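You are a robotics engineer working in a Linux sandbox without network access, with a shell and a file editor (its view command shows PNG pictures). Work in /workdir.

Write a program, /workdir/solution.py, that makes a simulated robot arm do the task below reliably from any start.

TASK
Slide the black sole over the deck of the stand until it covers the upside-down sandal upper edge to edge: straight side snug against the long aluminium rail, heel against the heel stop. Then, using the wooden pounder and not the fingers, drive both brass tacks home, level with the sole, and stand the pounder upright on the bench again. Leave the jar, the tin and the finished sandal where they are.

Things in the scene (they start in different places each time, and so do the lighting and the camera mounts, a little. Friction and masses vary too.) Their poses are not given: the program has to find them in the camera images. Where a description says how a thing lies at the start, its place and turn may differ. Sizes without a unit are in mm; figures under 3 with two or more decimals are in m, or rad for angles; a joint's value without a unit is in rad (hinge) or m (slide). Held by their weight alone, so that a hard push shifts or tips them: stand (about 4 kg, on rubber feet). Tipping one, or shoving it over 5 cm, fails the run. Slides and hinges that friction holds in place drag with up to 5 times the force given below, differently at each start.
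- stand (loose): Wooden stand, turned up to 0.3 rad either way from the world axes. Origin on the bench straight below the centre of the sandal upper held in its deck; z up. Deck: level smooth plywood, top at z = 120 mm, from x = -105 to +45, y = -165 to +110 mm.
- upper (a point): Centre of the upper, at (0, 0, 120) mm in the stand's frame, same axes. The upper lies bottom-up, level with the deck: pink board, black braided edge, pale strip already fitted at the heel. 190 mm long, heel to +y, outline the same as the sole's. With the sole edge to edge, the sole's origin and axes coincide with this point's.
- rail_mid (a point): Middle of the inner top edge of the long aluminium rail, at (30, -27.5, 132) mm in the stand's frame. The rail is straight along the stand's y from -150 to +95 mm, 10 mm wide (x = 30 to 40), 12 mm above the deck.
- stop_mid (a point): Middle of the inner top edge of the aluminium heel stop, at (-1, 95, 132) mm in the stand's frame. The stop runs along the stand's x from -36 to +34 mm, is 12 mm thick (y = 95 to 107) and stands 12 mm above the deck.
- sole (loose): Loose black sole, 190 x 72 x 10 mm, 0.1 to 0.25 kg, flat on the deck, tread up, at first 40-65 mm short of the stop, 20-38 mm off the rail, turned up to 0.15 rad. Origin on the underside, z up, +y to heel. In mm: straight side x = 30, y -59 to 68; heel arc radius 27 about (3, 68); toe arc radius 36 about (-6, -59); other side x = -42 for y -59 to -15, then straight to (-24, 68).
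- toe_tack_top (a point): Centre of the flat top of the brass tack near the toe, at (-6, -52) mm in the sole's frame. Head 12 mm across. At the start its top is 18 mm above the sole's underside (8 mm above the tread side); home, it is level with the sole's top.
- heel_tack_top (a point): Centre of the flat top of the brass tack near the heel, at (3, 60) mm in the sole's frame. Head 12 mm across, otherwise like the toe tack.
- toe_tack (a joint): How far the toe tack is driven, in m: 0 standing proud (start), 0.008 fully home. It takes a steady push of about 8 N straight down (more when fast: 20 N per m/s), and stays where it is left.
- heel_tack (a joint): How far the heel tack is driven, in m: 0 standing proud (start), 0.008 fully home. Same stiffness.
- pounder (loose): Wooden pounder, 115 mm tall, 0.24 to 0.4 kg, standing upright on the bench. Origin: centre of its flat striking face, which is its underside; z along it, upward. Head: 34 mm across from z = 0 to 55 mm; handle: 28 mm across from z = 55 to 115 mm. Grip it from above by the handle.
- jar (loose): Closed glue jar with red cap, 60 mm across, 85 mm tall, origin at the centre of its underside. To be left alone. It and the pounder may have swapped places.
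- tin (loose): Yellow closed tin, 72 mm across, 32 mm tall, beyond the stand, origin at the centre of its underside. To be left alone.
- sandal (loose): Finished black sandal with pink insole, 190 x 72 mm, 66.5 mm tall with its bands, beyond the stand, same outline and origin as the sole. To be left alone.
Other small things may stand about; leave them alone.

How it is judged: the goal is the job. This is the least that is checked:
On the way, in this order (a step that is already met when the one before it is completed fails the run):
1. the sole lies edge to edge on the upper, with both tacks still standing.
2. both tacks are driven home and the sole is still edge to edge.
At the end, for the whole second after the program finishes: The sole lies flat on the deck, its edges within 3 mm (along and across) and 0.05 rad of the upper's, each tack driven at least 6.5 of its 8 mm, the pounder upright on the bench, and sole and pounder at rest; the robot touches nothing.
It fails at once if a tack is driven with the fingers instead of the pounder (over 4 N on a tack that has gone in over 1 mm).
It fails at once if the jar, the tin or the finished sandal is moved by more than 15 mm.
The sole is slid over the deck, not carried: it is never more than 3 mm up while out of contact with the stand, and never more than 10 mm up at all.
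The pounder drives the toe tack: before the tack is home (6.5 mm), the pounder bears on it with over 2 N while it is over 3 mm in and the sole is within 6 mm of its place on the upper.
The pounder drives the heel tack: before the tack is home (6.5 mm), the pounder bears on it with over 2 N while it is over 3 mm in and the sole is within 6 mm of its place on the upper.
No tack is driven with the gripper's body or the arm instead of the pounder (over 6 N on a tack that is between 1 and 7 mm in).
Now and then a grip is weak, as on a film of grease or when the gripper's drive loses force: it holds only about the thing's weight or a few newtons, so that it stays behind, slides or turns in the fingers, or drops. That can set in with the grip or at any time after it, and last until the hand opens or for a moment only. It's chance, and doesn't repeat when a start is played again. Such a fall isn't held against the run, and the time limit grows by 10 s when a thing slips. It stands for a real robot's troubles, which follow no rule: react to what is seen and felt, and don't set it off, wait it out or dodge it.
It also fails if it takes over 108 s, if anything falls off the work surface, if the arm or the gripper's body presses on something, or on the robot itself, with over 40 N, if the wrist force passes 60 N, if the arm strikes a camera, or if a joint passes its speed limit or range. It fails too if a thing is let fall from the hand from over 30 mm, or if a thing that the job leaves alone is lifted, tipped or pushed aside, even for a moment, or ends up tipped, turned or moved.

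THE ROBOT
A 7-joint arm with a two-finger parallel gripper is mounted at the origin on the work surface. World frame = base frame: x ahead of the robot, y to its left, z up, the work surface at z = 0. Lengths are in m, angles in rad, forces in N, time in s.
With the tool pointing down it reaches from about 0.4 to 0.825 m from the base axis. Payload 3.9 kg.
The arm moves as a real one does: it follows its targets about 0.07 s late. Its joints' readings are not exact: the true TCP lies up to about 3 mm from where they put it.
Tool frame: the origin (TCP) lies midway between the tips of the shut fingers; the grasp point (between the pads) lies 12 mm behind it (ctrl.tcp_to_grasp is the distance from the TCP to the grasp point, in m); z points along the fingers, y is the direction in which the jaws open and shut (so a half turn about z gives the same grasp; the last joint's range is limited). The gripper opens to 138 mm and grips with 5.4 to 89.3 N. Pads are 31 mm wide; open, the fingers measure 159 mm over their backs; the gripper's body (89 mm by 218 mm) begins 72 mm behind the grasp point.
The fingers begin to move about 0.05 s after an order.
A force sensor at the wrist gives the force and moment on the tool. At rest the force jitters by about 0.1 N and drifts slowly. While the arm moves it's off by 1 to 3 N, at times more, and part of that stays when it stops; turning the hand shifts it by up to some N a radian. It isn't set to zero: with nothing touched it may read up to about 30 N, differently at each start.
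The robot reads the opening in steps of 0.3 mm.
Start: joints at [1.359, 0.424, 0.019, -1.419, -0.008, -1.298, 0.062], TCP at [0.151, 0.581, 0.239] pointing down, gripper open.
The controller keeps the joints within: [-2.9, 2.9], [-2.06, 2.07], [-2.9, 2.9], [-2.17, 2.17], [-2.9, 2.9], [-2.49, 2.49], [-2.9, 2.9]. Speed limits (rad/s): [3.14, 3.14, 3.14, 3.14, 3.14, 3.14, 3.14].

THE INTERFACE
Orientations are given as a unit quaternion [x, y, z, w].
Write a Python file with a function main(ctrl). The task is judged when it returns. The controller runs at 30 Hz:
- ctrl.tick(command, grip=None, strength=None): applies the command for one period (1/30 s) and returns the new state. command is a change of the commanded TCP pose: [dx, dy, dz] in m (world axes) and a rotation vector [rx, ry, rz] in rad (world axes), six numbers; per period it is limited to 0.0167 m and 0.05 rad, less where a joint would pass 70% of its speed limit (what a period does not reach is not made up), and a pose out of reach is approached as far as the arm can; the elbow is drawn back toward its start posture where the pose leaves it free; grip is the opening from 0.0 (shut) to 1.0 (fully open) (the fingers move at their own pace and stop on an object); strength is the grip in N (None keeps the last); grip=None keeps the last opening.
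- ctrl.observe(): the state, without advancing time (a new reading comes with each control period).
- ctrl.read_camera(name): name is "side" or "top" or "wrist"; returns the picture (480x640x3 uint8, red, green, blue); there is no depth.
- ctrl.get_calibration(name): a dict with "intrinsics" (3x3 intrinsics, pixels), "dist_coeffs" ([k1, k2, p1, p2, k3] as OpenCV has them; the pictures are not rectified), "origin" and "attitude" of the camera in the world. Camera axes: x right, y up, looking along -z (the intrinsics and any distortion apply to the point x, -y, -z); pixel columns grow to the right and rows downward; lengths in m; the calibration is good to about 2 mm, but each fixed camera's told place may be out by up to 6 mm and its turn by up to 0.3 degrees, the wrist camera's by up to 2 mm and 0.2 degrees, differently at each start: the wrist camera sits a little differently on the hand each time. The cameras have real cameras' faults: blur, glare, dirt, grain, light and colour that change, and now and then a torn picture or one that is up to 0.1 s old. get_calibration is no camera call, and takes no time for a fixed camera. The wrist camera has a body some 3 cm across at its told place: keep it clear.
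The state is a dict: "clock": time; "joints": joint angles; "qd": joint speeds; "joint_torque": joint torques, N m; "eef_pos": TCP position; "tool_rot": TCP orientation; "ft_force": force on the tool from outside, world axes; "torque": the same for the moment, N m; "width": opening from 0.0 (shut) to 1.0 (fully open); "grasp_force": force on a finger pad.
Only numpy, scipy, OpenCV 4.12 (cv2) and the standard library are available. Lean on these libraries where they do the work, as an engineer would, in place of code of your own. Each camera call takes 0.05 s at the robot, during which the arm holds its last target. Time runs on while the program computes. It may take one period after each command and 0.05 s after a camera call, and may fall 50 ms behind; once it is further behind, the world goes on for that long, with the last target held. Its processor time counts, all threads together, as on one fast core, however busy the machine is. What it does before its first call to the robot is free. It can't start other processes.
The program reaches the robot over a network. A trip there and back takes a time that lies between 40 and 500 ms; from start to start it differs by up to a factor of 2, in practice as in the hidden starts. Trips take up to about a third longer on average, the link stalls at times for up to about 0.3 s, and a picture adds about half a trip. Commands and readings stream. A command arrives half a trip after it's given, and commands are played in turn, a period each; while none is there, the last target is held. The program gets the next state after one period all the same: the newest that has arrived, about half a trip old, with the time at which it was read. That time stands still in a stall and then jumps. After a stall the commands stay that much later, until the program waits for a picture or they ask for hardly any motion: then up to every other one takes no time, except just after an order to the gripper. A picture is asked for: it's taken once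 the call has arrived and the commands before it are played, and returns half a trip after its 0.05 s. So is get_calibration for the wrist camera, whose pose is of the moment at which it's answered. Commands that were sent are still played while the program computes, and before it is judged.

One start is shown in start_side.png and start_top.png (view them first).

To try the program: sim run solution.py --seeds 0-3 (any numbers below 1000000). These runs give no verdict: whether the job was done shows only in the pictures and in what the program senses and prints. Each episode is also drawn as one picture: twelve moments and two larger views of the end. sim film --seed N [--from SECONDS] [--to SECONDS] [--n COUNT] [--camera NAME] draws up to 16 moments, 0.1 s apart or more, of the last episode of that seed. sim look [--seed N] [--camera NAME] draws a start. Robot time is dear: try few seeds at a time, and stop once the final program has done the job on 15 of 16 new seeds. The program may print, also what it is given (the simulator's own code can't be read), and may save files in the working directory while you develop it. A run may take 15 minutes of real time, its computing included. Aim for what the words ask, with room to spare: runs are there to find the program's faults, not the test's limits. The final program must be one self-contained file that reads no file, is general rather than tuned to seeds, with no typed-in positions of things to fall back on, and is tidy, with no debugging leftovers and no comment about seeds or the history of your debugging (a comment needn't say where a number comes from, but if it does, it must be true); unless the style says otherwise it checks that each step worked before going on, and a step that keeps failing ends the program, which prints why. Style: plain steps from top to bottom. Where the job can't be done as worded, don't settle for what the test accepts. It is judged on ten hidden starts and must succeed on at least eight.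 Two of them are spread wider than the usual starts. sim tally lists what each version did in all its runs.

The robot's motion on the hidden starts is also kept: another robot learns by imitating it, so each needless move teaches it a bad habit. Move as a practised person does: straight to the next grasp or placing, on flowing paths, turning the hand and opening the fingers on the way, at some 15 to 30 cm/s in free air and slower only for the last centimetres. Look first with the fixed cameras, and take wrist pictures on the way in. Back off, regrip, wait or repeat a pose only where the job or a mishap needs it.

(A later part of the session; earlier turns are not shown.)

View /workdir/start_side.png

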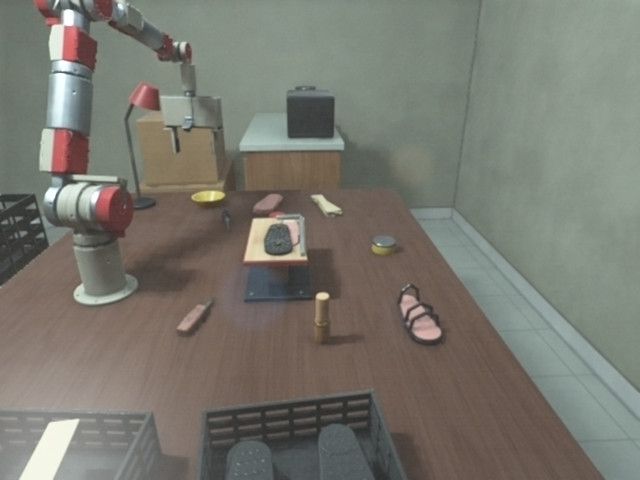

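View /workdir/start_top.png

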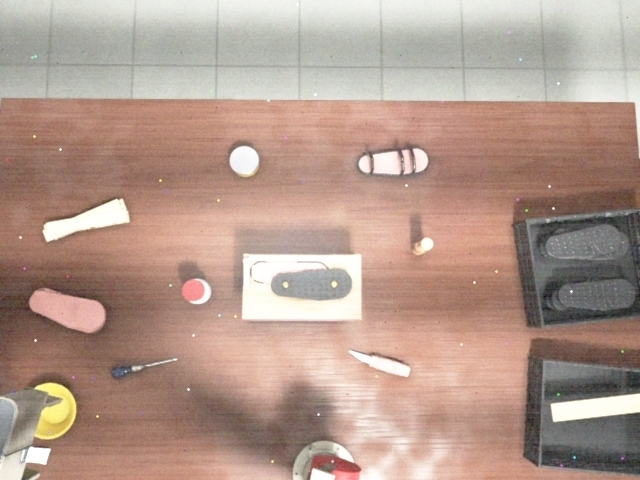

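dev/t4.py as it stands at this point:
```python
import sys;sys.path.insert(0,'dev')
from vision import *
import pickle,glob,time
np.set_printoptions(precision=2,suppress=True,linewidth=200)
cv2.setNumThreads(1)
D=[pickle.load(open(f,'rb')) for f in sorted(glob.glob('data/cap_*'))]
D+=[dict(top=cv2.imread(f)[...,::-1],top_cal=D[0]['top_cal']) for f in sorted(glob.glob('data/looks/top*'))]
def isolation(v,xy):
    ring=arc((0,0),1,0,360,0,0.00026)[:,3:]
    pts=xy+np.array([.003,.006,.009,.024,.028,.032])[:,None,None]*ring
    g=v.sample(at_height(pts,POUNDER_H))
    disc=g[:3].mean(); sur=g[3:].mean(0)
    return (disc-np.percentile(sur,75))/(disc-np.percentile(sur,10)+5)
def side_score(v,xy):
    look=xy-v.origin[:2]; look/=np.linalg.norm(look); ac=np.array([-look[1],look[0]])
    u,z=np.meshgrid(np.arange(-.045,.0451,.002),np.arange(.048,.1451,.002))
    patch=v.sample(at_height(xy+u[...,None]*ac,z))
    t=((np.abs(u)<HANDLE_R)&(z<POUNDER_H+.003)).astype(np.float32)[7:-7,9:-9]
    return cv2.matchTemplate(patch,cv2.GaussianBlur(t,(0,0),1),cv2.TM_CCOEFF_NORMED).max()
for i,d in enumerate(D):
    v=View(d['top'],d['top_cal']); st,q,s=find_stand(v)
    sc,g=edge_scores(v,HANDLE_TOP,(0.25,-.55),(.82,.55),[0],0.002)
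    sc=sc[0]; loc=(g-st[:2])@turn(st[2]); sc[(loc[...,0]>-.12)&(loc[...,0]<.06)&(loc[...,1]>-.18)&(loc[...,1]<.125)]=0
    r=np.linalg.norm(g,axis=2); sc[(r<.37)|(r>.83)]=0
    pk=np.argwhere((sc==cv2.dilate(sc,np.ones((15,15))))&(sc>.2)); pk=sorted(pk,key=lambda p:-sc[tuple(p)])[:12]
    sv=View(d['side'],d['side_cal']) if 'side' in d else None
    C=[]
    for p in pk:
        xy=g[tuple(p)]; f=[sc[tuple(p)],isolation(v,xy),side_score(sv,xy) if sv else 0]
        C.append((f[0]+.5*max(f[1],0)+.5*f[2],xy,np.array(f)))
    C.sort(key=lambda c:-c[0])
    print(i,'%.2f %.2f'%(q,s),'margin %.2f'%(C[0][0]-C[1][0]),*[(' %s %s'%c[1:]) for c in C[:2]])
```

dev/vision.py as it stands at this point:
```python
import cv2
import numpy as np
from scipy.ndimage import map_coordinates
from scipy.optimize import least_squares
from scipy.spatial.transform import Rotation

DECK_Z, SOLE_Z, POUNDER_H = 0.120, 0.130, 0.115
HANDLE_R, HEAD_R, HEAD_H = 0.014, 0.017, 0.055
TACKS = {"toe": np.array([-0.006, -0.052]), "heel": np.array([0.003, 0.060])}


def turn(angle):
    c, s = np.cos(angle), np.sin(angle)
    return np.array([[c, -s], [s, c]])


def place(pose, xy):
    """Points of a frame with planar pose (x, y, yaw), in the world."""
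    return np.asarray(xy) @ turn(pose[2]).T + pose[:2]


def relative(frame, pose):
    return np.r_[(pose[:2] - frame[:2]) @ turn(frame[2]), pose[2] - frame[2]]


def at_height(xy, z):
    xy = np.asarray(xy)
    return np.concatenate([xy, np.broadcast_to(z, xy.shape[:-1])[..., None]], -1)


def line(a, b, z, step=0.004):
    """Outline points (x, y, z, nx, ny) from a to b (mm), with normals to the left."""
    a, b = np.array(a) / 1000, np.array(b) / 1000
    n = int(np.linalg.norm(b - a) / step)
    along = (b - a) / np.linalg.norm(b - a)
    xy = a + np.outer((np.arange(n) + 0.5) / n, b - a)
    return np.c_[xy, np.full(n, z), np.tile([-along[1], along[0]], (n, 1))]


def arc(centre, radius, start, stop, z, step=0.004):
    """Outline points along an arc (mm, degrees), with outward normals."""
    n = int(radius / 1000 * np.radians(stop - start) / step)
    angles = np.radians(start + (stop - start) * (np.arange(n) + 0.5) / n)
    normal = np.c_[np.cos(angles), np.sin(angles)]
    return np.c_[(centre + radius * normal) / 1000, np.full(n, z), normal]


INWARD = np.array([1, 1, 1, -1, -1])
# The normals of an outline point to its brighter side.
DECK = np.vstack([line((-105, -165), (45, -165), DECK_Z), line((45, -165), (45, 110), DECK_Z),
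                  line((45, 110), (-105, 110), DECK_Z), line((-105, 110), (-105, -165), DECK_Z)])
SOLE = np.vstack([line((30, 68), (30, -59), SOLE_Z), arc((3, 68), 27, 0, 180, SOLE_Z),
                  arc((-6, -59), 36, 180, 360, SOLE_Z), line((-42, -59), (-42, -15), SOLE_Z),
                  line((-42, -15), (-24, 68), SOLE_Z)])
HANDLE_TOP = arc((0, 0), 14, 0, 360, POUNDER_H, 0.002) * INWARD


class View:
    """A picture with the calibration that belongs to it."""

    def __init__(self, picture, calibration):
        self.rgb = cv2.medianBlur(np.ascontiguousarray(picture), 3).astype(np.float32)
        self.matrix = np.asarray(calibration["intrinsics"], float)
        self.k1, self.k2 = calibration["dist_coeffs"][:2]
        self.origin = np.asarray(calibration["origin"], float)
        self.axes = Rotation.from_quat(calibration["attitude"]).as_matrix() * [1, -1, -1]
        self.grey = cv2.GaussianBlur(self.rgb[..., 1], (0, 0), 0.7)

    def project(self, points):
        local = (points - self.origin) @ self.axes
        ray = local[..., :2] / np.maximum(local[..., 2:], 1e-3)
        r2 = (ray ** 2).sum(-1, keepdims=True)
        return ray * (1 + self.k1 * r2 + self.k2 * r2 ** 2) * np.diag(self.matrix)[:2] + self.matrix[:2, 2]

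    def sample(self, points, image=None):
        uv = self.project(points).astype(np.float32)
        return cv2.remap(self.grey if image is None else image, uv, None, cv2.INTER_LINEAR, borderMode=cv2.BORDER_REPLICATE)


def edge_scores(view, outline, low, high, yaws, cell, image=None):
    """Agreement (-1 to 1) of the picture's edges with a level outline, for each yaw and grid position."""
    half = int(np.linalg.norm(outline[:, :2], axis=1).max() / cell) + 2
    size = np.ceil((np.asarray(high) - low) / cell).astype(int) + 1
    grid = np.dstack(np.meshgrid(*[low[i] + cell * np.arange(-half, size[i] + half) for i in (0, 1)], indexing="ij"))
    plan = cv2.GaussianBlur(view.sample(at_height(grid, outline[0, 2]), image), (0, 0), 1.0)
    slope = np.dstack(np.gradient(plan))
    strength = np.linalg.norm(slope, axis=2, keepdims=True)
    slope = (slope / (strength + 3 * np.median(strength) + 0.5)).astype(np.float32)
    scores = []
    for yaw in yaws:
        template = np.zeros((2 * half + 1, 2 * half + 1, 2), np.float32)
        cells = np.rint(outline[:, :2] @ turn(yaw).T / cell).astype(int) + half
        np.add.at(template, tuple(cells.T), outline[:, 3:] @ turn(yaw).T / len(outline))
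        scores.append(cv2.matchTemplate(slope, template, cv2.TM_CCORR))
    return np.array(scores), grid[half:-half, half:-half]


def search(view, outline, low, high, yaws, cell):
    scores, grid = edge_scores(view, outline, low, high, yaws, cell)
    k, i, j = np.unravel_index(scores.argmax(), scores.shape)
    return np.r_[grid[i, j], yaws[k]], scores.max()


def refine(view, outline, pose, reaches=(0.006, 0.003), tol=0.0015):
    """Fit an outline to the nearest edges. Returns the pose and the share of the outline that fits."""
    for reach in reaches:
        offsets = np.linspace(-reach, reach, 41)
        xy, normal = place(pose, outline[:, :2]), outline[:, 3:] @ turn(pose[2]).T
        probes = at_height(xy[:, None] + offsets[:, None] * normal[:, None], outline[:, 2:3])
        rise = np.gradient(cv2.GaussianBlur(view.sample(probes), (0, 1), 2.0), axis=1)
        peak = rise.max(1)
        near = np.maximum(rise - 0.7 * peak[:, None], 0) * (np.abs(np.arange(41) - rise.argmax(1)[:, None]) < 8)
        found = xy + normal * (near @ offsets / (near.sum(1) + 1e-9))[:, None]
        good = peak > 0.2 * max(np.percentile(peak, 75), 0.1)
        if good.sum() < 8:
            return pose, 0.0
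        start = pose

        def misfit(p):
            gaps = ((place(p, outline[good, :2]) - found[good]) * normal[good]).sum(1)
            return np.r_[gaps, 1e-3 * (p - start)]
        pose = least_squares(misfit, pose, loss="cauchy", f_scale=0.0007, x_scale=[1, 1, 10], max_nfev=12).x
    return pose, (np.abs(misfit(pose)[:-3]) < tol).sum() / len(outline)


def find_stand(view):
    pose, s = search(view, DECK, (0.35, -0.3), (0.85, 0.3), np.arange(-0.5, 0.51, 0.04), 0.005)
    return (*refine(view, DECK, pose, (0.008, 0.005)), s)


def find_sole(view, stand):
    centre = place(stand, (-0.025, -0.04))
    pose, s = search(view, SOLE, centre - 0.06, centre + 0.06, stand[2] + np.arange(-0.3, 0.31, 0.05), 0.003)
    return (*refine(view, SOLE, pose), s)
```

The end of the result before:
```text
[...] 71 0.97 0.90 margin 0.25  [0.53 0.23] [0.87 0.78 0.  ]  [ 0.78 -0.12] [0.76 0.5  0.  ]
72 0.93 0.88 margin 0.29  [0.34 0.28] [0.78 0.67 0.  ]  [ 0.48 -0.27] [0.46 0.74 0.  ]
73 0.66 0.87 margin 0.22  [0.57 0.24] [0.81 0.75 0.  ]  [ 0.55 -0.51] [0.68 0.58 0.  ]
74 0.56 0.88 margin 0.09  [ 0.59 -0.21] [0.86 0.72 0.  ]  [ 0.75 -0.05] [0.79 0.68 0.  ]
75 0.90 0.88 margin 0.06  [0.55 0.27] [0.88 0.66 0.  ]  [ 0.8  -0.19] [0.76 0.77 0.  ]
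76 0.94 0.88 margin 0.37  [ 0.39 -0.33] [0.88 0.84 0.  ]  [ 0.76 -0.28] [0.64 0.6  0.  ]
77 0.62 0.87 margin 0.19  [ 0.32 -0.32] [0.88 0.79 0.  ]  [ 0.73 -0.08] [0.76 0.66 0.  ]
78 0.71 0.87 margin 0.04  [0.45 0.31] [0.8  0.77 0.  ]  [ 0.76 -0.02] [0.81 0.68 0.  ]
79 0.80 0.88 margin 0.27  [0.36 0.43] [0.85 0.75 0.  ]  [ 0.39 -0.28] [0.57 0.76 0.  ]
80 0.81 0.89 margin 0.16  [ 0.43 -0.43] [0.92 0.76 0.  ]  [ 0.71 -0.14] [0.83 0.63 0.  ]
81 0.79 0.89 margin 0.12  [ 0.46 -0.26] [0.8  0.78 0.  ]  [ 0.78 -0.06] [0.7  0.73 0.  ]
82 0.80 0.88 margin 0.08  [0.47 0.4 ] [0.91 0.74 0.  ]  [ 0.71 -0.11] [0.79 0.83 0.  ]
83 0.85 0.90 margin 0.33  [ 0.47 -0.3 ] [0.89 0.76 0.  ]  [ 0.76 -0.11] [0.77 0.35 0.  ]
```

```bash
cd /workdir; python3 - <<'E'
s=open('dev/t4.py').read()
a=s.index('def isolation'); b=s.index('for i,d in')
s=s[:a]+'''
def sil(v,xy,slack):
    ring=arc((0,0),1,0,360,0,0.0004)[:,3:]
    parts=[v.project(np.vstack([at_height(xy+r*ring,z) for z in zs])) for r,zs in ((HEAD_R,(0,HEAD_H)),(HANDLE_R,(HEAD_H,POUNDER_H)))]
    uv=np.vstack(parts); lo=uv.min(0).astype(int)-6; size=uv.max(0).astype(int)+7-lo
    t=np.zeros(size[::-1],np.float32)
    for p,val in zip(parts,(.7,1)): cv2.fillConvexPoly(t,cv2.convexHull(np.rint((p-lo)*8).astype(np.int32)),val,shift=3)
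    patch=cv2.getRectSubPix(v.rgb[...,1]-v.rgb[...,2],tuple(int(k) for k in size+2*slack),tuple(lo+(size-1)/2))
    return cv2.matchTemplate(cv2.GaussianBlur(patch,(0,0),1),cv2.GaussianBlur(t,(0,0),1),cv2.TM_CCOEFF_NORMED).max()
'''+s[b:]
s=s.replace("isolation(v,xy),side_score(sv,xy)","sil(v,xy,1),sil(sv,xy,7)")
open('dev/t4.py','w').write(s)
E
python3 dev/t4.py | awk 'NR<=24 || $5<0.25'
```

```text
0 0.80 0.90 margin 0.56  [0.52 0.33] [0.91 0.93 0.31]  [ 0.71 -0.09] [ 0.83 -0.36  0.29]
1 0.81 0.85 margin 0.78  [ 0.53 -0.34] [0.79 0.95 0.84]  [ 0.73 -0.06] [ 0.75 -0.31  0.32]
2 0.77 0.87 margin 0.74  [ 0.38 -0.29] [0.8  0.95 0.75]  [ 0.76 -0.11] [ 0.77 -0.4   0.27]
3 0.81 0.90 margin 0.83  [ 0.54 -0.28] [0.83 0.94 0.94]  [ 0.74 -0.01] [ 0.75 -0.06  0.38]
4 0.92 0.87 margin 0.63  [ 0.43 -0.37] [0.8  0.93 0.83]  [ 0.74 -0.06] [ 0.8  -0.4   0.49]
5 0.98 0.89 margin 0.69  [0.42 0.42] [0.84 0.93 0.59]  [ 0.76 -0.08] [ 0.75 -0.34  0.33]
6 0.98 0.89 margin 0.73  [0.39 0.36] [0.86 0.9  0.73]  [ 0.74 -0.04] [ 0.78 -0.42  0.32]
7 0.84 0.87 margin 0.80  [ 0.52 -0.31] [0.85 0.93 0.8 ]  [ 0.76 -0.13] [0.76 0.03 0.3 ]
8 0.79 0.89 margin 0.84  [ 0.34 -0.38] [0.91 0.82 0.8 ]  [ 0.78 -0.07] [ 0.7  -0.44  0.35]
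9 0.40 0.72 margin 0.06  [ 0.5  -0.35] [0.47 0.52 0.84]  [ 0.51 -0.38] [0.59 0.15 0.84]
10 0.91 0.89 margin 0.61  [0.48 0.29] [0.88 0.9  0.35]  [0.65 0.49] [0.47 0.49 0.36]
11 0.78 0.66 margin 0.13  [0.55 0.29] [0.49 0.44 0.7 ]  [0.56 0.31] [ 0.57 -0.24  0.72]
12 0.58 0.88 margin 0.80  [0.41 0.25] [0.84 0.96 0.95]  [ 0.73 -0.02] [ 0.82 -0.37  0.33]
13 0.91 0.88 margin 0.90  [0.44 0.25] [0.86 0.83 0.91]  [0.62 0.48] [0.56 0.14 0.41]
14 0.97 0.84 margin 0.84  [0.51 0.25] [0.86 0.9  0.82]  [ 0.75 -0.1 ] [ 0.7  -0.15  0.36]
15 0.90 0.89 margin 0.80  [0.39 0.32] [0.86 0.95 0.78]  [ 0.75 -0.1 ] [ 0.76 -0.46  0.34]
16 0.63 0.85 margin 0.58  [0.53 0.44] [0.74 0.93 0.54]  [ 0.73 -0.11] [ 0.76 -0.38  0.3 ]
17 0.90 0.85 margin 0.52  [0.4  0.34] [0.84 0.53 0.82]  [ 0.71 -0.03] [ 0.76 -0.41  0.45]
18 0.62 0.81 margin 0.80  [0.38 0.27] [0.77 0.86 0.79]  [ 0.72 -0.09] [ 0.67 -0.37  0.25]
19 0.98 0.92 margin 0.76  [0.52 0.35] [0.83 0.96 0.67]  [ 0.71 -0.08] [ 0.8  -0.32  0.16]
20 0.72 0.80 margin 0.80  [ 0.47 -0.31] [0.87 0.82 0.87]  [ 0.75 -0.1 ] [ 0.74 -0.29  0.35]
21 0.52 0.86 margin 0.74  [ 0.48 -0.32] [0.86 0.96 0.67]  [ 0.79 -0.06] [ 0.79 -0.46  0.28]
22 0.69 0.84 margin 0.83  [0.52 0.38] [0.86 0.7  0.9 ]  [ 0.72 -0.1 ] [ 0.77 -0.35  0.11]
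23 0.47 0.78 margin 0.93  [0.39 0.31] [0.83 0.91 0.9 ]  [ 0.75 -0.09] [ 0.66 -0.15  0.29]
40 0.48 0.66 margin 0.19  [0.5  0.33] [0.65 0.41 0.  ]  [ 0.76 -0.08] [ 0.66 -0.46  0.  ]
42 0.32 0.80 margin 0.10  [0.55 0.32] [0.79 0.07 0.  ]  [ 0.79 -0.1 ] [ 0.72 -0.32  0.  ]
55 0.62 0.83 margin 0.11  [ 0.39 -0.32] [0.74 0.17 0.  ]  [ 0.71 -0.1 ] [ 0.71 -0.34  0.  ]
```

```bash
cd /workdir; cat > solution.py <<'E'
"""Slide a sole onto its upper and drive its two tacks home with the pounder."""
import cv2
import numpy as np
from scipy.ndimage import convolve1d
from scipy.optimize import least_squares
from scipy.spatial.transform import Rotation

RATE = 30
MAX_OPENING = 0.138
DECK_Z, SOLE_Z, TACK_Z = 0.120, 0.130, 0.138
POUNDER_H, HEAD_H, HEAD_R, HANDLE_R = 0.115, 0.055, 0.017, 0.014
TACK_TRAVEL = 0.008
TACKS = {"toe": np.array([-0.006, -0.052]), "heel": np.array([0.003, 0.060])}
CORNER = np.array([0.030, 0.095])       # inner faces of the rail and the stop, in the stand's frame

FINGER_SPOT = np.array([-0.006, -0.012])  # where the fingertips press, in the sole's frame
SLIDE_OPENING = 0.030
GRIP_OPENING = 0.060
GRIP_Z = 0.066                          # height of the fingertips above the pounder's face
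GRIP_FORCE = 80
LOOK_Z = 0.215
STIFFNESS = 5500                        # N/m with which the arm yields upward


class Failure(Exception):
    """A step did not work."""


# ---------------------------------------------------------------- geometry

def turn(angle):
    c, s = np.cos(angle), np.sin(angle)
    return np.array([[c, -s], [s, c]])


def wrap(angle):
    return (angle + np.pi) % (2 * np.pi) - np.pi


def place(pose, xy):
    """World position of points given in a frame with the planar pose (x, y, yaw)."""
    return np.asarray(xy) @ turn(pose[2]).T + pose[:2]


def relative(frame, pose):
    return np.r_[(pose[:2] - frame[:2]) @ turn(frame[2]), wrap(pose[2] - frame[2])]


def at_height(xy, z):
    xy = np.asarray(xy)
    return np.concatenate([xy, np.broadcast_to(z, xy.shape[:-1])[..., None]], -1)


def line(a, b, z, step=4):
    """Outline points (x, y, z, nx, ny) from a to b (mm), with normals to the left."""
    a, b = np.array(a), np.array(b)
    length = np.linalg.norm(b - a)
    n = int(length / step)
    xy = a + np.outer((np.arange(n) + 0.5) / n, b - a)
    return np.c_[xy / 1000, np.full(n, z), np.tile(turn(np.pi / 2) @ (b - a) / length, (n, 1))]


def arc(centre, radius, start, stop, z, step=4):
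    """Outline points along an arc (mm, degrees), with outward normals."""
    n = int(radius * np.radians(stop - start) / step)
    angles = np.radians(start + (stop - start) * (np.arange(n) + 0.5) / n)
    normal = np.c_[np.cos(angles), np.sin(angles)]
    return np.c_[(centre + radius * normal) / 1000, np.full(n, z), normal]


def box(xs, ys, zs):
    return np.array([(x, y, z) for x in xs for y in ys for z in zs])


# The normals of an outline point to its brighter side.
INWARD = np.array([1, 1, 1, -1, -1])
DECK = np.vstack([line((-105, -165), (45, -165), DECK_Z), line((45, -165), (45, 110), DECK_Z),
                  line((45, 110), (-105, 110), DECK_Z), line((-105, 110), (-105, -165), DECK_Z)])
SOLE_FREE_SIDE = np.vstack([arc((-6, -59), 36, 180, 330, SOLE_Z), line((-42, -59), (-42, -15), SOLE_Z),
                            line((-42, -15), (-24, 68), SOLE_Z)])
SOLE = np.vstack([SOLE_FREE_SIDE, arc((-6, -59), 36, 330, 360, SOLE_Z),
                  line((30, 68), (30, -59), SOLE_Z), arc((3, 68), 27, 0, 180, SOLE_Z)])
TACK_HEADS = np.vstack([arc(1000 * xy, 6, 0, 360, TACK_Z, step=1.5) for xy in TACKS.values()]) * INWARD
HANDLE_TOP = arc((0, 0), 14, 0, 360, POUNDER_H, step=2) * INWARD
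CIRCLE = HANDLE_TOP[:, 3:]
RAIL_AND_STOP = [box((0.030, 0.040), (-0.150, 0.095), (0.120, 0.132)),
                 box((-0.036, 0.034), (0.095, 0.107), (0.120, 0.132))]


# ---------------------------------------------------------------- vision

class View:
    """A picture with the calibration that belongs to it."""

    def __init__(self, picture, calibration):
        self.matrix = np.asarray(calibration["intrinsics"], float)
        self.k1, self.k2 = calibration["dist_coeffs"][:2]
        self.origin = np.asarray(calibration["origin"], float)
        self.axes = Rotation.from_quat(calibration["attitude"]).as_matrix() * [1, -1, -1]
        rgb = cv2.medianBlur(np.ascontiguousarray(picture), 3).astype(np.float32)
        self.grey = cv2.GaussianBlur(rgb[..., 1], (0, 0), 0.7)
        self.yellow = rgb[..., 1] - rgb[..., 2]
        self.clear = np.pad(np.ones(np.subtract(self.grey.shape, 6), np.float32), 3)

    def project(self, points):
        local = (points - self.origin) @ self.axes
        ray = local[..., :2] / np.maximum(local[..., 2:], 1e-3)
        r2 = (ray ** 2).sum(-1, keepdims=True)
        return ray * (1 + self.k1 * r2 + self.k2 * r2 ** 2) * np.diag(self.matrix)[:2] + self.matrix[:2, 2]

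    def sample(self, image, points):
        pixels = self.project(points).astype(np.float32)
        return cv2.remap(image, pixels, None, cv2.INTER_LINEAR, borderMode=cv2.BORDER_REPLICATE)

    def hide(self, corners):
        """Disregard what lies behind a convex body."""
        cv2.fillConvexPoly(self.clear, cv2.convexHull(np.rint(self.project(corners)).astype(np.int32)), 0)


def edge_scores(view, outline, low, high, yaws, cell):
    """Agreement (-1 to 1) of the picture's edges with a level outline, for each yaw and grid position."""
    half = int(np.linalg.norm(outline[:, :2], axis=1).max() / cell) + 2
    size = np.ceil(np.subtract(high, low) / cell).astype(int) + 1
    grid = np.dstack(np.meshgrid(*[low[i] + cell * np.arange(-half, size[i] + half) for i in (0, 1)], indexing="ij"))
    points = at_height(grid, outline[0, 2])
    slope = np.dstack(np.gradient(cv2.GaussianBlur(view.sample(view.grey, points), (0, 0), 1.0)))
    strength = np.linalg.norm(slope, axis=2)
    slope *= (view.sample(view.clear, points) / (strength + 3 * np.median(strength) + 0.5))[..., None]
    scores = []
    for yaw in yaws:
        template = np.zeros((2 * half + 1, 2 * half + 1, 2), np.float32)
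        cells = np.rint(outline[:, :2] @ turn(yaw).T / cell).astype(int) + half
        np.add.at(template, tuple(cells.T), outline[:, 3:] @ turn(yaw).T / len(outline))
        scores.append(cv2.matchTemplate(slope, template, cv2.TM_CCORR))
    return np.array(scores), grid[half:-half, half:-half]


def search(view, outline, centre, span, yaws, cell):
    """The best pose for an outline near a point, and its score."""
    scores, grid = edge_scores(view, outline, np.subtract(centre, span), np.add(centre, span), yaws, cell)
    k, i, j = np.unravel_index(scores.argmax(), scores.shape)
    return np.r_[grid[i, j], yaws[k]], scores.max()


def refine(view, outline, pose, reaches=(0.006, 0.003), tolerance=0.0015):
    """Fit an outline to the nearest edges. Returns the pose and the share of the visible outline that fits."""
    for reach in reaches:
        offsets = np.linspace(-reach, reach, 41)
        xy, normal = place(pose, outline[:, :2]), outline[:, 3:] @ turn(pose[2]).T
        probes = at_height(xy[:, None] + offsets[:, None] * normal[:, None], outline[:, 2:3])
        visible = view.sample(view.clear, probes)[:, 12:29].min(1) > 0.5
        if visible.mean() < 0.3:
            return pose, 0.0
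        rise = np.gradient(cv2.GaussianBlur(view.sample(view.grey, probes), (0, 1), 2.0), axis=1)
        peak = rise.max(1)
        near_peak = np.abs(np.arange(41) - rise.argmax(1)[:, None]) < 8
        weight = np.maximum(rise - 0.7 * peak[:, None], 0) * near_peak
        found = xy + normal * (weight @ offsets / (weight.sum(1) + 1e-9))[:, None]
        good = visible & (peak > 0.2 * max(np.percentile(peak[visible], 75), 0.1))

        def misfit(trial, start=pose):
            gaps = ((place(trial, outline[good, :2]) - found[good]) * normal[good]).sum(1)
            return np.r_[gaps, 0.01 * (trial - start)]
        pose = least_squares(misfit, pose, loss="cauchy", f_scale=0.0007, x_scale=[1, 1, 10], max_nfev=12).x
    return pose, (np.abs(misfit(pose)[:-3]) < tolerance).sum() / visible.sum()


def silhouette_score(view, xy, slack):
    """How well the yellow in the picture matches a pounder standing at xy, give or take `slack` pixels."""
    parts = [view.project(np.vstack([at_height(xy + radius * CIRCLE, z) for z in heights]))
             for radius, heights in ((HEAD_R, (0, HEAD_H)), (HANDLE_R, (HEAD_H, POUNDER_H)))]
    low = np.vstack(parts).min(0).astype(int) - 6
    size = np.vstack(parts).max(0).astype(int) + 7 - low
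    template = np.zeros(size[::-1], np.float32)
    for part, shade in zip(parts, (0.7, 1.0)):
        cv2.fillConvexPoly(template, cv2.convexHull(np.rint((part - low) * 8).astype(np.int32)), shade, shift=3)
    patch = cv2.getRectSubPix(view.yellow, (size + 2 * slack).tolist(), (low + (size - 1) / 2).tolist())
    blurred = [cv2.GaussianBlur(image, (0, 0), 1) for image in (patch, template)]
    return cv2.matchTemplate(*blurred, cv2.TM_CCOEFF_NORMED).max()


def deck_distance(stand, xy):
    local = (xy - stand[:2]) @ turn(stand[2])
    return np.linalg.norm(local - np.clip(local, DECK[:, :2].min(0), DECK[:, :2].max(0)), axis=-1)


def find_stand(top):
    pose, score = search(top, DECK, (0.6, 0), (0.27, 0.35), np.arange(-0.6, 0.61, 0.04), 0.005)
    if score < 0.5:
        raise Failure("the stand is not to be seen")
    return refine(top, DECK, pose, (0.008, 0.005))[0]


def find_sole(view, stand):
    """The sole anywhere on the deck, at any turn."""
    pose, score = search(view, SOLE, place(stand, (-0.03, -0.03)), 0.07, np.arange(-np.pi, np.pi, 0.06), 0.003)
    if score < 0.4:
        raise Failure("the sole is not to be seen")
    return refine(view, SOLE, pose)[0]


def find_pounder(top, side, stand):
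    """Where, within reach and off the stand, a pale disc tops a yellow post in the fixed cameras."""
    (scores,), grid = edge_scores(top, HANDLE_TOP, (0.2, -0.58), (0.82, 0.58), [0], 0.002)
    radius = np.linalg.norm(grid, axis=2)
    scores[(radius < 0.37) | (radius > 0.83) | (deck_distance(stand, grid) < 0.015)] = 0
    peaks = (scores == cv2.dilate(scores, np.ones((15, 15)))) & (scores > 0.2)
    discs = sorted(zip(scores[peaks], grid[peaks]), key=lambda disc: -disc[0])[:16]
    rated = [(score + 0.5 * max(silhouette_score(top, xy, 1), 0) + 0.5 * silhouette_score(side, xy, 7), xy)
             for score, xy in discs]
    score, xy = max(rated, key=lambda disc: disc[0], default=(0, None))
    if score < 0.8:
        raise Failure("no upright pounder is to be seen")
    return xy


def measure_stand_and_sole(wrist, stand, sole):
    """Close-up poses of the stand and the sole, from rough ones."""
    near_sole = search(wrist, SOLE, sole[:2], 0.02, sole[2] + np.arange(-0.15, 0.16, 0.03), 0.002)[0]
    near_stand = search(wrist, DECK, stand[:2], 0.02, stand[2] + np.arange(-0.03, 0.04, 0.015), 0.003)[0]
    for corners in RAIL_AND_STOP:
        wrist.hide(at_height(place(near_stand, corners[:, :2]), corners[:, 2]))
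    stand, stand_fit = refine(wrist, DECK, near_stand)
    # Close to its place, the sole's rail side and heel merge with the upper's black edge.
    near_place = np.all(np.abs(relative(stand, near_sole)) < (0.012, 0.012, 0.15))
    sole, sole_fit = refine(wrist, np.vstack([SOLE_FREE_SIDE if near_place else SOLE, TACK_HEADS]), near_sole)
    print(f"fit stand {stand_fit:.2f} sole {sole_fit:.2f}", relative(stand, sole).round(4))  # DEV
    if min(stand_fit, sole_fit) < 0.5:
        raise Failure("the wrist camera does not make out the sole on the deck")
    return stand, sole


def measure_pounder(wrist, xy):
    """Close-up position of the upright pounder, from a rough one."""
    pose, score = search(wrist, HANDLE_TOP, xy, 0.045, [0], 0.001)
    pose, fit = refine(wrist, HANDLE_TOP, pose, (0.003, 0.002), tolerance=0.0008)
    print(f"pounder {score:.2f} {fit:.2f} {silhouette_score(wrist, pose[:2], 2):.2f}", (pose[:2] - xy).round(4))  # DEV
    if fit < 0.5:
        raise Failure("the wrist camera does not make out the top of the pounder")
    return pose[:2]


# ---------------------------------------------------------------- motion

class Arm:
    """The robot, with the tool pointing down. A pose is (x, y, z, yaw)."""

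    def __init__(self, ctrl):
        self.ctrl = ctrl
        self.state = ctrl.observe()
        self.opening, self.strength = MAX_OPENING, GRIP_FORCE
        self.adopt_measured_pose()

    @property
    def height(self):
        return self.state["eef_pos"][2]

    @property
    def force(self):
        return np.asarray(self.state["ft_force"])

    @property
    def gap(self):
        return self.state["width"] * MAX_OPENING

    def adopt_measured_pose(self):
        """At rest in free air the target is where the tool is."""
        self.attitude = Rotation.from_quat(self.state["tool_rot"])
        ahead = self.attitude.apply([1, 0, 0])
        self.pose = np.r_[self.state["eef_pos"], np.arctan2(ahead[1], ahead[0])]

    def step(self, pose):
        attitude = Rotation.from_euler("xz", [np.pi, pose[3]])
        command = np.r_[pose[:3] - self.pose[:3], (attitude * self.attitude.inv()).as_rotvec()]
        self.state = self.ctrl.tick(command, grip=self.opening / MAX_OPENING, strength=self.strength)
        self.pose, self.attitude = np.array(pose), attitude

    def wait(self, seconds, until=lambda: False):
        for _ in range(round(seconds * RATE)):
            self.step(self.pose)
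            if until():
                return True
        return False

    def path(self, waypoints, speed, spin=1.2, blend=0.5):
        """One pose per period through the waypoints, with the start, the corners and the end rounded off."""
        points = np.vstack([self.pose, waypoints])
        legs = np.diff(points, axis=0)
        durations = np.maximum(np.linalg.norm(legs[:, :3], axis=1) / speed, np.abs(legs[:, 3]) / spin)
        times = np.r_[0, np.cumsum(durations + 1e-6)]
        half = round(blend * RATE / 2)
        clock = np.arange(1 - half, times[-1] * RATE + half + 1) / RATE
        poses = np.column_stack([np.interp(clock, times, column) for column in points.T])
        radius = np.linalg.norm(poses[:, :2], axis=1, keepdims=True)
        poses[:, :2] *= np.maximum(1, min(0.43, np.linalg.norm(points[:, :2], axis=1).min()) / radius)
        window = np.hanning(2 * half + 1)
        return convolve1d(poses, window / window.sum(), axis=0, mode="nearest")

    def move(self, *waypoints, speed=0.28, **shape):
        for pose in self.path(waypoints, speed, **shape):
            self.step(pose)

    def sink(self, force, speed):
        """One period of going down. The target never leads the tool by more than gives `force` on contact."""
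        pose = self.pose.copy()
        pose[2] = min(pose[2], max(pose[2] - speed / RATE, self.height - force / STIFFNESS))
        self.step(pose)

    def look(self, camera):
        """A picture; the wrist camera's is taken at rest in free air and disregards the gripper."""
        if camera != "wrist":
            return View(self.ctrl.read_camera(camera), self.ctrl.get_calibration(camera))
        self.wait(0.1)
        calibration = self.ctrl.get_calibration(camera)
        view = View(self.ctrl.read_camera(camera), calibration)
        self.state = self.ctrl.observe()
        self.adopt_measured_pose()
        half = self.gap / 2
        parts = [box((-0.046, 0.046), (-0.11, 0.11), (-0.1, -0.08))]
        for side in (-1, 1):
            parts.append(np.vstack([box((-0.016, 0.016), side * (half + np.array([-0.002, 0.013])), [0.001]),
                                    box((-0.019, 0.019), side * (half + np.array([-0.002, 0.024])), [-0.08])]))
        for corners in parts:
            view.hide(self.attitude.apply(corners) + self.pose[:3])
        return view


def attempt(times, action):
    """Repeat an action until it works; the last failure stands."""
    for _ in range(times - 1):
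        try:
            return action()
        except Failure as failure:
            print("once more, as", failure)
    return action()


# ---------------------------------------------------------------- the job

def survey(arm):
    top, side = arm.look("top"), arm.look("side")
    stand = find_stand(top)
    return stand, find_sole(top, stand), find_pounder(top, side, stand)


def hand_over_sole(stand, offset, side, z):
    """Hand pose with the jaws across a sole that lies at `offset` in the stand's frame."""
    return np.r_[place(stand, place(offset, FINGER_SPOT)), z, stand[2] + offset[2] + side * np.pi / 2]


def slide_offsets(start):
    """Sole poses in the stand's frame that lead, clear of rail and stop, to just short of the corner."""
    def overlap(offset):
        return place(offset, SOLE[:, :2]).max(0) - CORNER
    goal = np.array([-0.005, -0.012, 0])
    clearance = np.clip(-overlap(start), 0, 0.010)
    offsets = []
    for share in np.linspace(0, 1, 25)[1:]:
        offset = start + share * (goal - start)
        offset[:2] -= np.maximum(overlap(offset) + np.minimum(clearance, 0.005 + 0.04 * (1 - share)), 0)
        offsets.append(offset)
    return offsets


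def sole_offset(stand, sole):
    """The sole's pose in the stand's frame. A half turn is counted so that the toe swings past the rail."""
    offset = relative(stand, sole)
    if offset[2] < -2.4:
        offset[2] += 2 * np.pi
    return offset


def slide_sole(arm, stand, sole):
    """Press the fingertips on the tread and push the sole into the corner. Returns the tread's height."""
    offset = sole_offset(stand, sole)
    side = min((-1, 1), key=lambda s: abs(hand_over_sole(stand, offset, s, 0)[3] - arm.pose[3]))
    unloaded = arm.force
    arm.opening = SLIDE_OPENING
    arm.move(hand_over_sole(stand, offset, side, SOLE_Z + 0.02), hand_over_sole(stand, offset, side, SOLE_Z + 0.004),
             speed=np.array([0.2, 0.06]), blend=0.4)
    while arm.force[2] - unloaded[2] < 6 or arm.height > SOLE_Z + 0.006:
        arm.sink(18, 0.015)
        if arm.height < SOLE_Z - 0.007:
            raise Failure("the fingertips did not find the sole")
    tread = arm.height
    z = tread - 14 / STIFFNESS
    offsets = slide_offsets(offset) + [(0.002, -0.003, 0), (0.004, 0.005, 0)]
    arm.move(np.r_[arm.pose[:2], z, arm.pose[3]], *[hand_over_sole(stand, np.array(o), side, z) for o in offsets],
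             speed=np.r_[np.full(len(offsets) - 1, 0.08), 0.03, 0.03], spin=1.0, blend=0.4)
    arm.wait(0.2)
    arm.opening = SLIDE_OPENING
    arm.move(np.r_[arm.pose[:2], LOOK_Z, arm.pose[3]], speed=0.2)
    return tread


def grip_yaw(arm, stand, xy):
    """The yaw nearest the present one at which the fingers and their slides stay clear of the deck."""
    footprint = box((-0.025, 0, 0.025), np.linspace(-0.08, 0.08, 9), [0])[:, :2]
    yaws = arm.pose[3] + np.arange(-1.6, 1.61, 0.1)
    yaws = yaws[np.abs(yaws - np.arctan2(xy[1], xy[0])) < 2.5]

    def merit(yaw):
        return min(deck_distance(stand, place(np.r_[xy, yaw], footprint)).min(), 0.02) - 0.001 * abs(yaw - arm.pose[3])
    return max(yaws, key=merit)


def fetch_pounder(arm, stand, xy):
    yaw = grip_yaw(arm, stand, xy)
    arm.opening = GRIP_OPENING
    arm.move(np.r_[xy, 0.185, yaw])
    xy = attempt(3, lambda: measure_pounder(arm.look("wrist"), xy))
    arm.move(np.r_[xy, POUNDER_H + 0.02, yaw], np.r_[xy, GRIP_Z, yaw], speed=np.array([0.2, 0.14]), blend=0.4)
    arm.opening = 0
    arm.wait(2, until=lambda: arm.state["grasp_force"] > 0.6 * GRIP_FORCE)
    return xy, yaw


def drive_tack(arm, xy, tread):
    yaw = arm.pose[3]
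    top = tread + TACK_TRAVEL + GRIP_Z
    arm.move(np.r_[arm.pose[:2], top + 0.025, yaw], np.r_[xy, top + 0.025, yaw], np.r_[xy, top + 0.005, yaw],
             speed=np.array([0.22, 0.25, 0.08]), blend=0.4)
    arm.wait(0.5)
    for _ in range(100):
        arm.sink(40, 0.012)


def main(ctrl):
    cv2.setNumThreads(1)
    arm = Arm(ctrl)
    stand, sole, pounder = attempt(3, lambda: survey(arm))
    print(stand.round(3), relative(stand, sole).round(3), pounder.round(3))
    arm.opening = GRIP_OPENING
    arm.move(hand_over_sole(stand, sole_offset(stand, sole), 1 if abs(relative(stand, sole)[2]) < 2 else -1, LOOK_Z))
    stand, sole = attempt(3, lambda: measure_stand_and_sole(arm.look("wrist"), stand, sole))
    tread = slide_sole(arm, stand, sole)
    stand, sole = attempt(3, lambda: measure_stand_and_sole(arm.look("wrist"), stand, stand))
    xy, yaw = fetch_pounder(arm, stand, pounder)
    for tack in sorted(TACKS.values(), key=lambda t: -np.linalg.norm(place(sole, t) - xy)):
        drive_tack(arm, place(sole, tack), tread)
    arm.move(np.r_[arm.pose[:2], 0.23, yaw], np.r_[xy, 0.23, yaw], np.r_[xy, GRIP_Z + 0.025, yaw], np.r_[xy, GRIP_Z + 0.004, yaw],
             speed=np.array([0.2, 0.25, 0.22, 0.06]), blend=0.4)
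    for _ in range(45):
        arm.sink(10, 0.012)
    arm.opening = GRIP_OPENING
    arm.wait(0.5)
    arm.move(np.r_[xy, 0.185, yaw], speed=0.2)
    arm.look("wrist")
E
cat > dev/wrap.py <<'E'

import pickle as _pk, time as _tm, sys as _sys
_main=main
class _Spy:
    def __init__(s,c): s.c=c; s.L=[]; s.P=[]; s.cal={}; s.tcp_to_grasp=c.tcp_to_grasp
    def observe(s): return s.c.observe()
    def tick(s,cmd,**k):
        st=s.c.tick(cmd,**k); f=_sys._getframe(1); arm=f.f_locals['self']
        pose=np.array(f.f_locals['pose']); att=f.f_locals['attitude']
        while 'self' in f.f_locals or f.f_code.co_name[0]=='<': f=f.f_back
        s.L.append(dict(st,cmd=pose[:3],cr=att.as_quat(),tag=f.f_code.co_name[:12])); return st
    def get_calibration(s,n):
        s.cal[n]=s.c.get_calibration(n); return s.cal[n]
    def read_camera(s,n):
        im=s.c.read_camera(n); s.P.append((n,im,s.cal[n] if n=='wrist' else s.c.get_calibration(n),s.c.observe())); return im
def main(ctrl):
    s=_Spy(ctrl)
    try: _main(s)
    finally:
        f='data/r_%d.pkl'%(_tm.time_ns()//1000%10**9); _pk.dump((s.L,s.P),open('/workdir/'+f,'wb')); print(f)
E
cat > dev/run.sh <<'E'
cd /workdir; cat solution.py dev/wrap.py > dev/logged.py; sim run dev/logged.py --seeds "$@"
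E
sh dev/run.sh 2-3 --film
```

```text
seed 2: stopped at 5.84 s: the program stopped with an error, or used up its computing time (5.84 s, 0.41 s of it while the program computed)
  peaks (forces smoothed over 0.04 s; joint_speed as a share of its limit): {'wrist_N': 3.64, 'joint_speed': 0.26}
  printed:
    Traceback (most recent call last):
      File "/workdir/dev/logged.py", line 466, in main
        try: _main(s)
             ~~~~~^^^
      File "/workdir/dev/logged.py", line 435, in main
        stand, sole = attempt(3, lambda: measure_stand_and_sole(arm.look("wrist"), stand, sole))
                      ~~~~~~~^^^^^^^^^^^^^^^^^^^^^^^^^^^^^^^^^^^^^^^^^^^^^^^^^^^^^^^^^^^^^^^^^^^
      File "/workdir/dev/logged.py", line 335, in attempt
        return action()
      File "/workdir/dev/logged.py", line 435, in <lambda>
        stand, sole = attempt(3, lambda: measure_stand_and_sole(arm.look("wrist"), stand, sole))
                                         ~~~~~~~~~~~~~~~~~~~~~~^^^^^^^^^^^^^^^^^^^^^^^^^^^^^^^^
      File "/workdir/dev/logged.py", line 229, in measure_stand_and_sole
        raise Failure("the wrist camera does not make out the sole on the deck")
    program.Failure: the wrist camera does not make out the sole on the deck
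    [ 0.508  0.107 -0.245] [-0.036 -0.032 -2.833] [ 0.542 -0.28 ]
    fit stand 0.00 sole 0.93 [-0.0344 -0.0317 -2.8039]
    once more, as the wrist camera does not make out the sole on the deck
    fit stand 0.00 sole 0.96 [-0.0377 -0.0309 -2.8525]
    once more, as the wrist camera does not make out the sole on the deck
    fit stand 0.00 sole 0.96 [-0.0373 -0.0316 -2.8338]
    data/r_269640031.pkl
seed 3: stopped at 5.37 s: the program stopped with an error, or used up its computing time (5.37 s, 0.33 s of it while the program computed)
  peaks (forces smoothed over 0.04 s; joint_speed as a share of its limit): {'wrist_N': 4.13, 'joint_speed': 0.28}
  printed:
    Traceback (most recent call last):
      File "/workdir/dev/logged.py", line 466, in main
        try: _main(s)
             ~~~~~^^^
      File "/workdir/dev/logged.py", line 435, in main
        stand, sole = attempt(3, lambda: measure_stand_and_sole(arm.look("wrist"), stand, sole))
                      ~~~~~~~^^^^^^^^^^^^^^^^^^^^^^^^^^^^^^^^^^^^^^^^^^^^^^^^^^^^^^^^^^^^^^^^^^^
      File "/workdir/dev/logged.py", line 335, in attempt
        return action()
      File "/workdir/dev/logged.py", line 435, in <lambda>
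        stand, sole = attempt(3, lambda: measure_stand_and_sole(arm.look("wrist"), stand, sole))
                                         ~~~~~~~~~~~~~~~~~~~~~~^^^^^^^^^^^^^^^^^^^^^^^^^^^^^^^^
      File "/workdir/dev/logged.py", line 229, in measure_stand_and_sole
        raise Failure("the wrist camera does not make out the sole on the deck")
    program.Failure: the wrist camera does not make out the sole on the deck
    [0.466 0.043 0.054] [-0.037 -0.054 -0.112] [ 0.384 -0.292]
    fit stand 0.00 sole 0.74 [-0.0346 -0.0443 -0.0853]
    once more, as the wrist camera does not make out the sole on the deck
    fit stand 0.00 sole 0.72 [-0.036  -0.0695 -0.0795]
    once more, as the wrist camera does not make out the sole on the deck
    fit stand 0.00 sole 0.73 [-0.0367 -0.0347 -0.1094]
    data/r_270445921.pkl
seed 2 drawn, picture: /workdir/pics/film_27_2.png
seed 3 drawn, picture: /workdir/pics/film_27_3.png
2 run
```

```bash
cd /workdir; python3 - <<'E'
import pickle,cv2,numpy as np
ims=[pickle.load(open(f,'rb'))[1][2][1] for f in ('data/r_269640031.pkl','data/r_270445921.pkl')]
cv2.imwrite('pics/t.png',np.hstack(ims)[...,::-1])
E
```

View /workdir/pics/t.png

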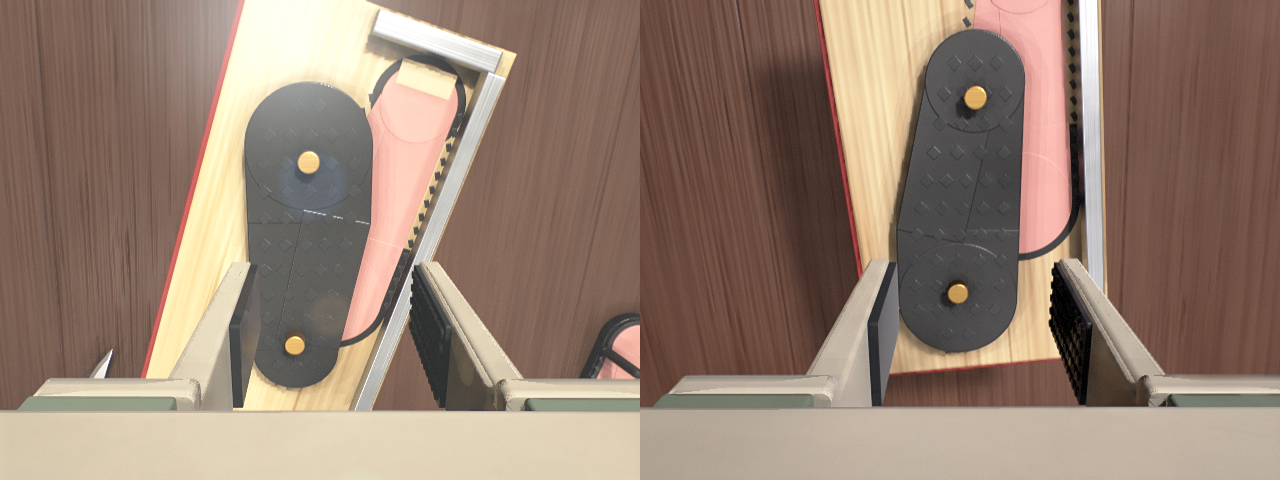

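```bash
cd /workdir; python3 - <<'E'
s=open('solution.py').read()
a=s.index('def measure_stand_and_sole'); b=s.index('def measure_pounder')
s=s[:a]+'''def measure_sole(wrist, sole):
    """Close-up pose of the sole, from a rough one."""
    pose = search(wrist, SOLE, sole[:2], 0.02, sole[2] + np.arange(-0.09, 0.1, 0.03), 0.002)[0]
    pose, fit = refine(wrist, np.vstack([SOLE, TACK_HEADS]), pose)
    print(f"sole fit {fit:.2f}", (pose - sole).round(4))  # DEV
    if fit < 0.5:
        raise Failure("the wrist camera does not make out the sole")
    return pose


def measure_seating(top):
    stand = find_stand(top)
    sole = find_sole(top, stand)
    a, fa = refine(top, TACK_HEADS, sole, (0.004, 0.003))
    b, fb = refine(top, np.vstack([SOLE_FREE_SIDE, TACK_HEADS]), sole, (0.004, 0.003))
    print("seat", stand.round(4), relative(stand, sole).round(4), relative(stand, a).round(4), relative(stand, b).round(4), fa, fb)


'''+s[b:]
a=s.index('RAIL_AND_STOP ='); b=s.index('\n\n# ---',a)
s=s[:a]+s[b:]
s=s.replace('''    stand, sole = attempt(3, lambda: measure_stand_and_sole(arm.look("wrist"), stand, sole))
''','''    close = attempt(3, lambda: measure_sole(arm.look("wrist"), sole))
    stand[:2] += close[:2] - sole[:2]
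    sole = close
''').replace('''    stand, sole = attempt(3, lambda: measure_stand_and_sole(arm.look("wrist"), stand, stand))
''','''    sole = stand
''').replace('''    xy = attempt(3, lambda: measure_pounder''','''    measure_seating(arm.look("top"))
    xy = attempt(3, lambda: measure_pounder''').replace('''    arm.look("wrist")
''','''    arm.look("wrist")
    measure_seating(arm.look("top"))
''')
open('solution.py','w').write(s)
E
sh dev/run.sh 2-3 --film
```

```text
seed 2: stopped at 10.82 s: the force at the wrist passed 60 N (10.82 s, 0.33 s of it while the program computed)
  peaks (forces smoothed over 0.04 s; joint_speed as a share of its limit): {'wrist_N': 60.22, 'joint_speed': 0.35}
  printed:
    [ 0.508  0.107 -0.245] [-0.036 -0.032 -2.833] [ 0.542 -0.28 ]
    sole fit 0.96 [-0.0071  0.0045  0.0153]
    data/r_321671134.pkl
seed 3: stopped at 12.97 s: the program stopped with an error, or used up its computing time (12.97 s, 0.53 s of it while the program computed)
  peaks (forces smoothed over 0.04 s; joint_speed as a share of its limit): {'wrist_N': 35.21, 'joint_speed': 0.28}
  printed:
    Traceback (most recent call last):
      File "/workdir/dev/logged.py", line 470, in main
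        try: _main(s)
             ~~~~~^^^
      File "/workdir/dev/logged.py", line 441, in main
        xy, yaw = fetch_pounder(arm, stand, pounder)
                  ~~~~~~~~~~~~~^^^^^^^^^^^^^^^^^^^^^
      File "/workdir/dev/logged.py", line 412, in fetch_pounder
        xy = attempt(3, lambda: measure_pounder(arm.look("wrist"), xy))
      File "/workdir/dev/logged.py", line 335, in attempt
        return action()
      File "/workdir/dev/logged.py", line 412, in <lambda>
        xy = attempt(3, lambda: measure_pounder(arm.look("wrist"), xy))
                                ~~~~~~~~~~~~~~~^^^^^^^^^^^^^^^^^^^^^^^
      File "/workdir/dev/logged.py", line 239, in measure_pounder
        raise Failure("the wrist camera does not make out the top of the pounder")
    program.Failure: the wrist camera does not make out the top of the pounder
    [0.466 0.043 0.054] [-0.037 -0.054 -0.112] [ 0.384 -0.292]
    sole fit 0.72 [-0.0009  0.0092  0.0134]
    seat [0.4665 0.0435 0.0494] [-0.0002 -0.0087  0.0032] [ 0.0009 -0.0074  0.004 ] [-0.0005 -0.0081  0.0054] 0.94 0.7142857142857143
    pounder 0.68 0.42 0.89 [-0.0008  0.0046]
    once more, as the wrist camera does not make out the top of the pounder
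    pounder 0.56 0.42 0.89 [-0.0015  0.0042]
    once more, as the wrist camera does not make out the top of the pounder
    pounder 0.75 0.42 0.89 [-0.001   0.0048]
    data/r_323989780.pkl
seed 2 drawn, picture: /workdir/pics/film_29_2.png
seed 3 drawn, picture: /workdir/pics/film_29_3.png
2 run
```

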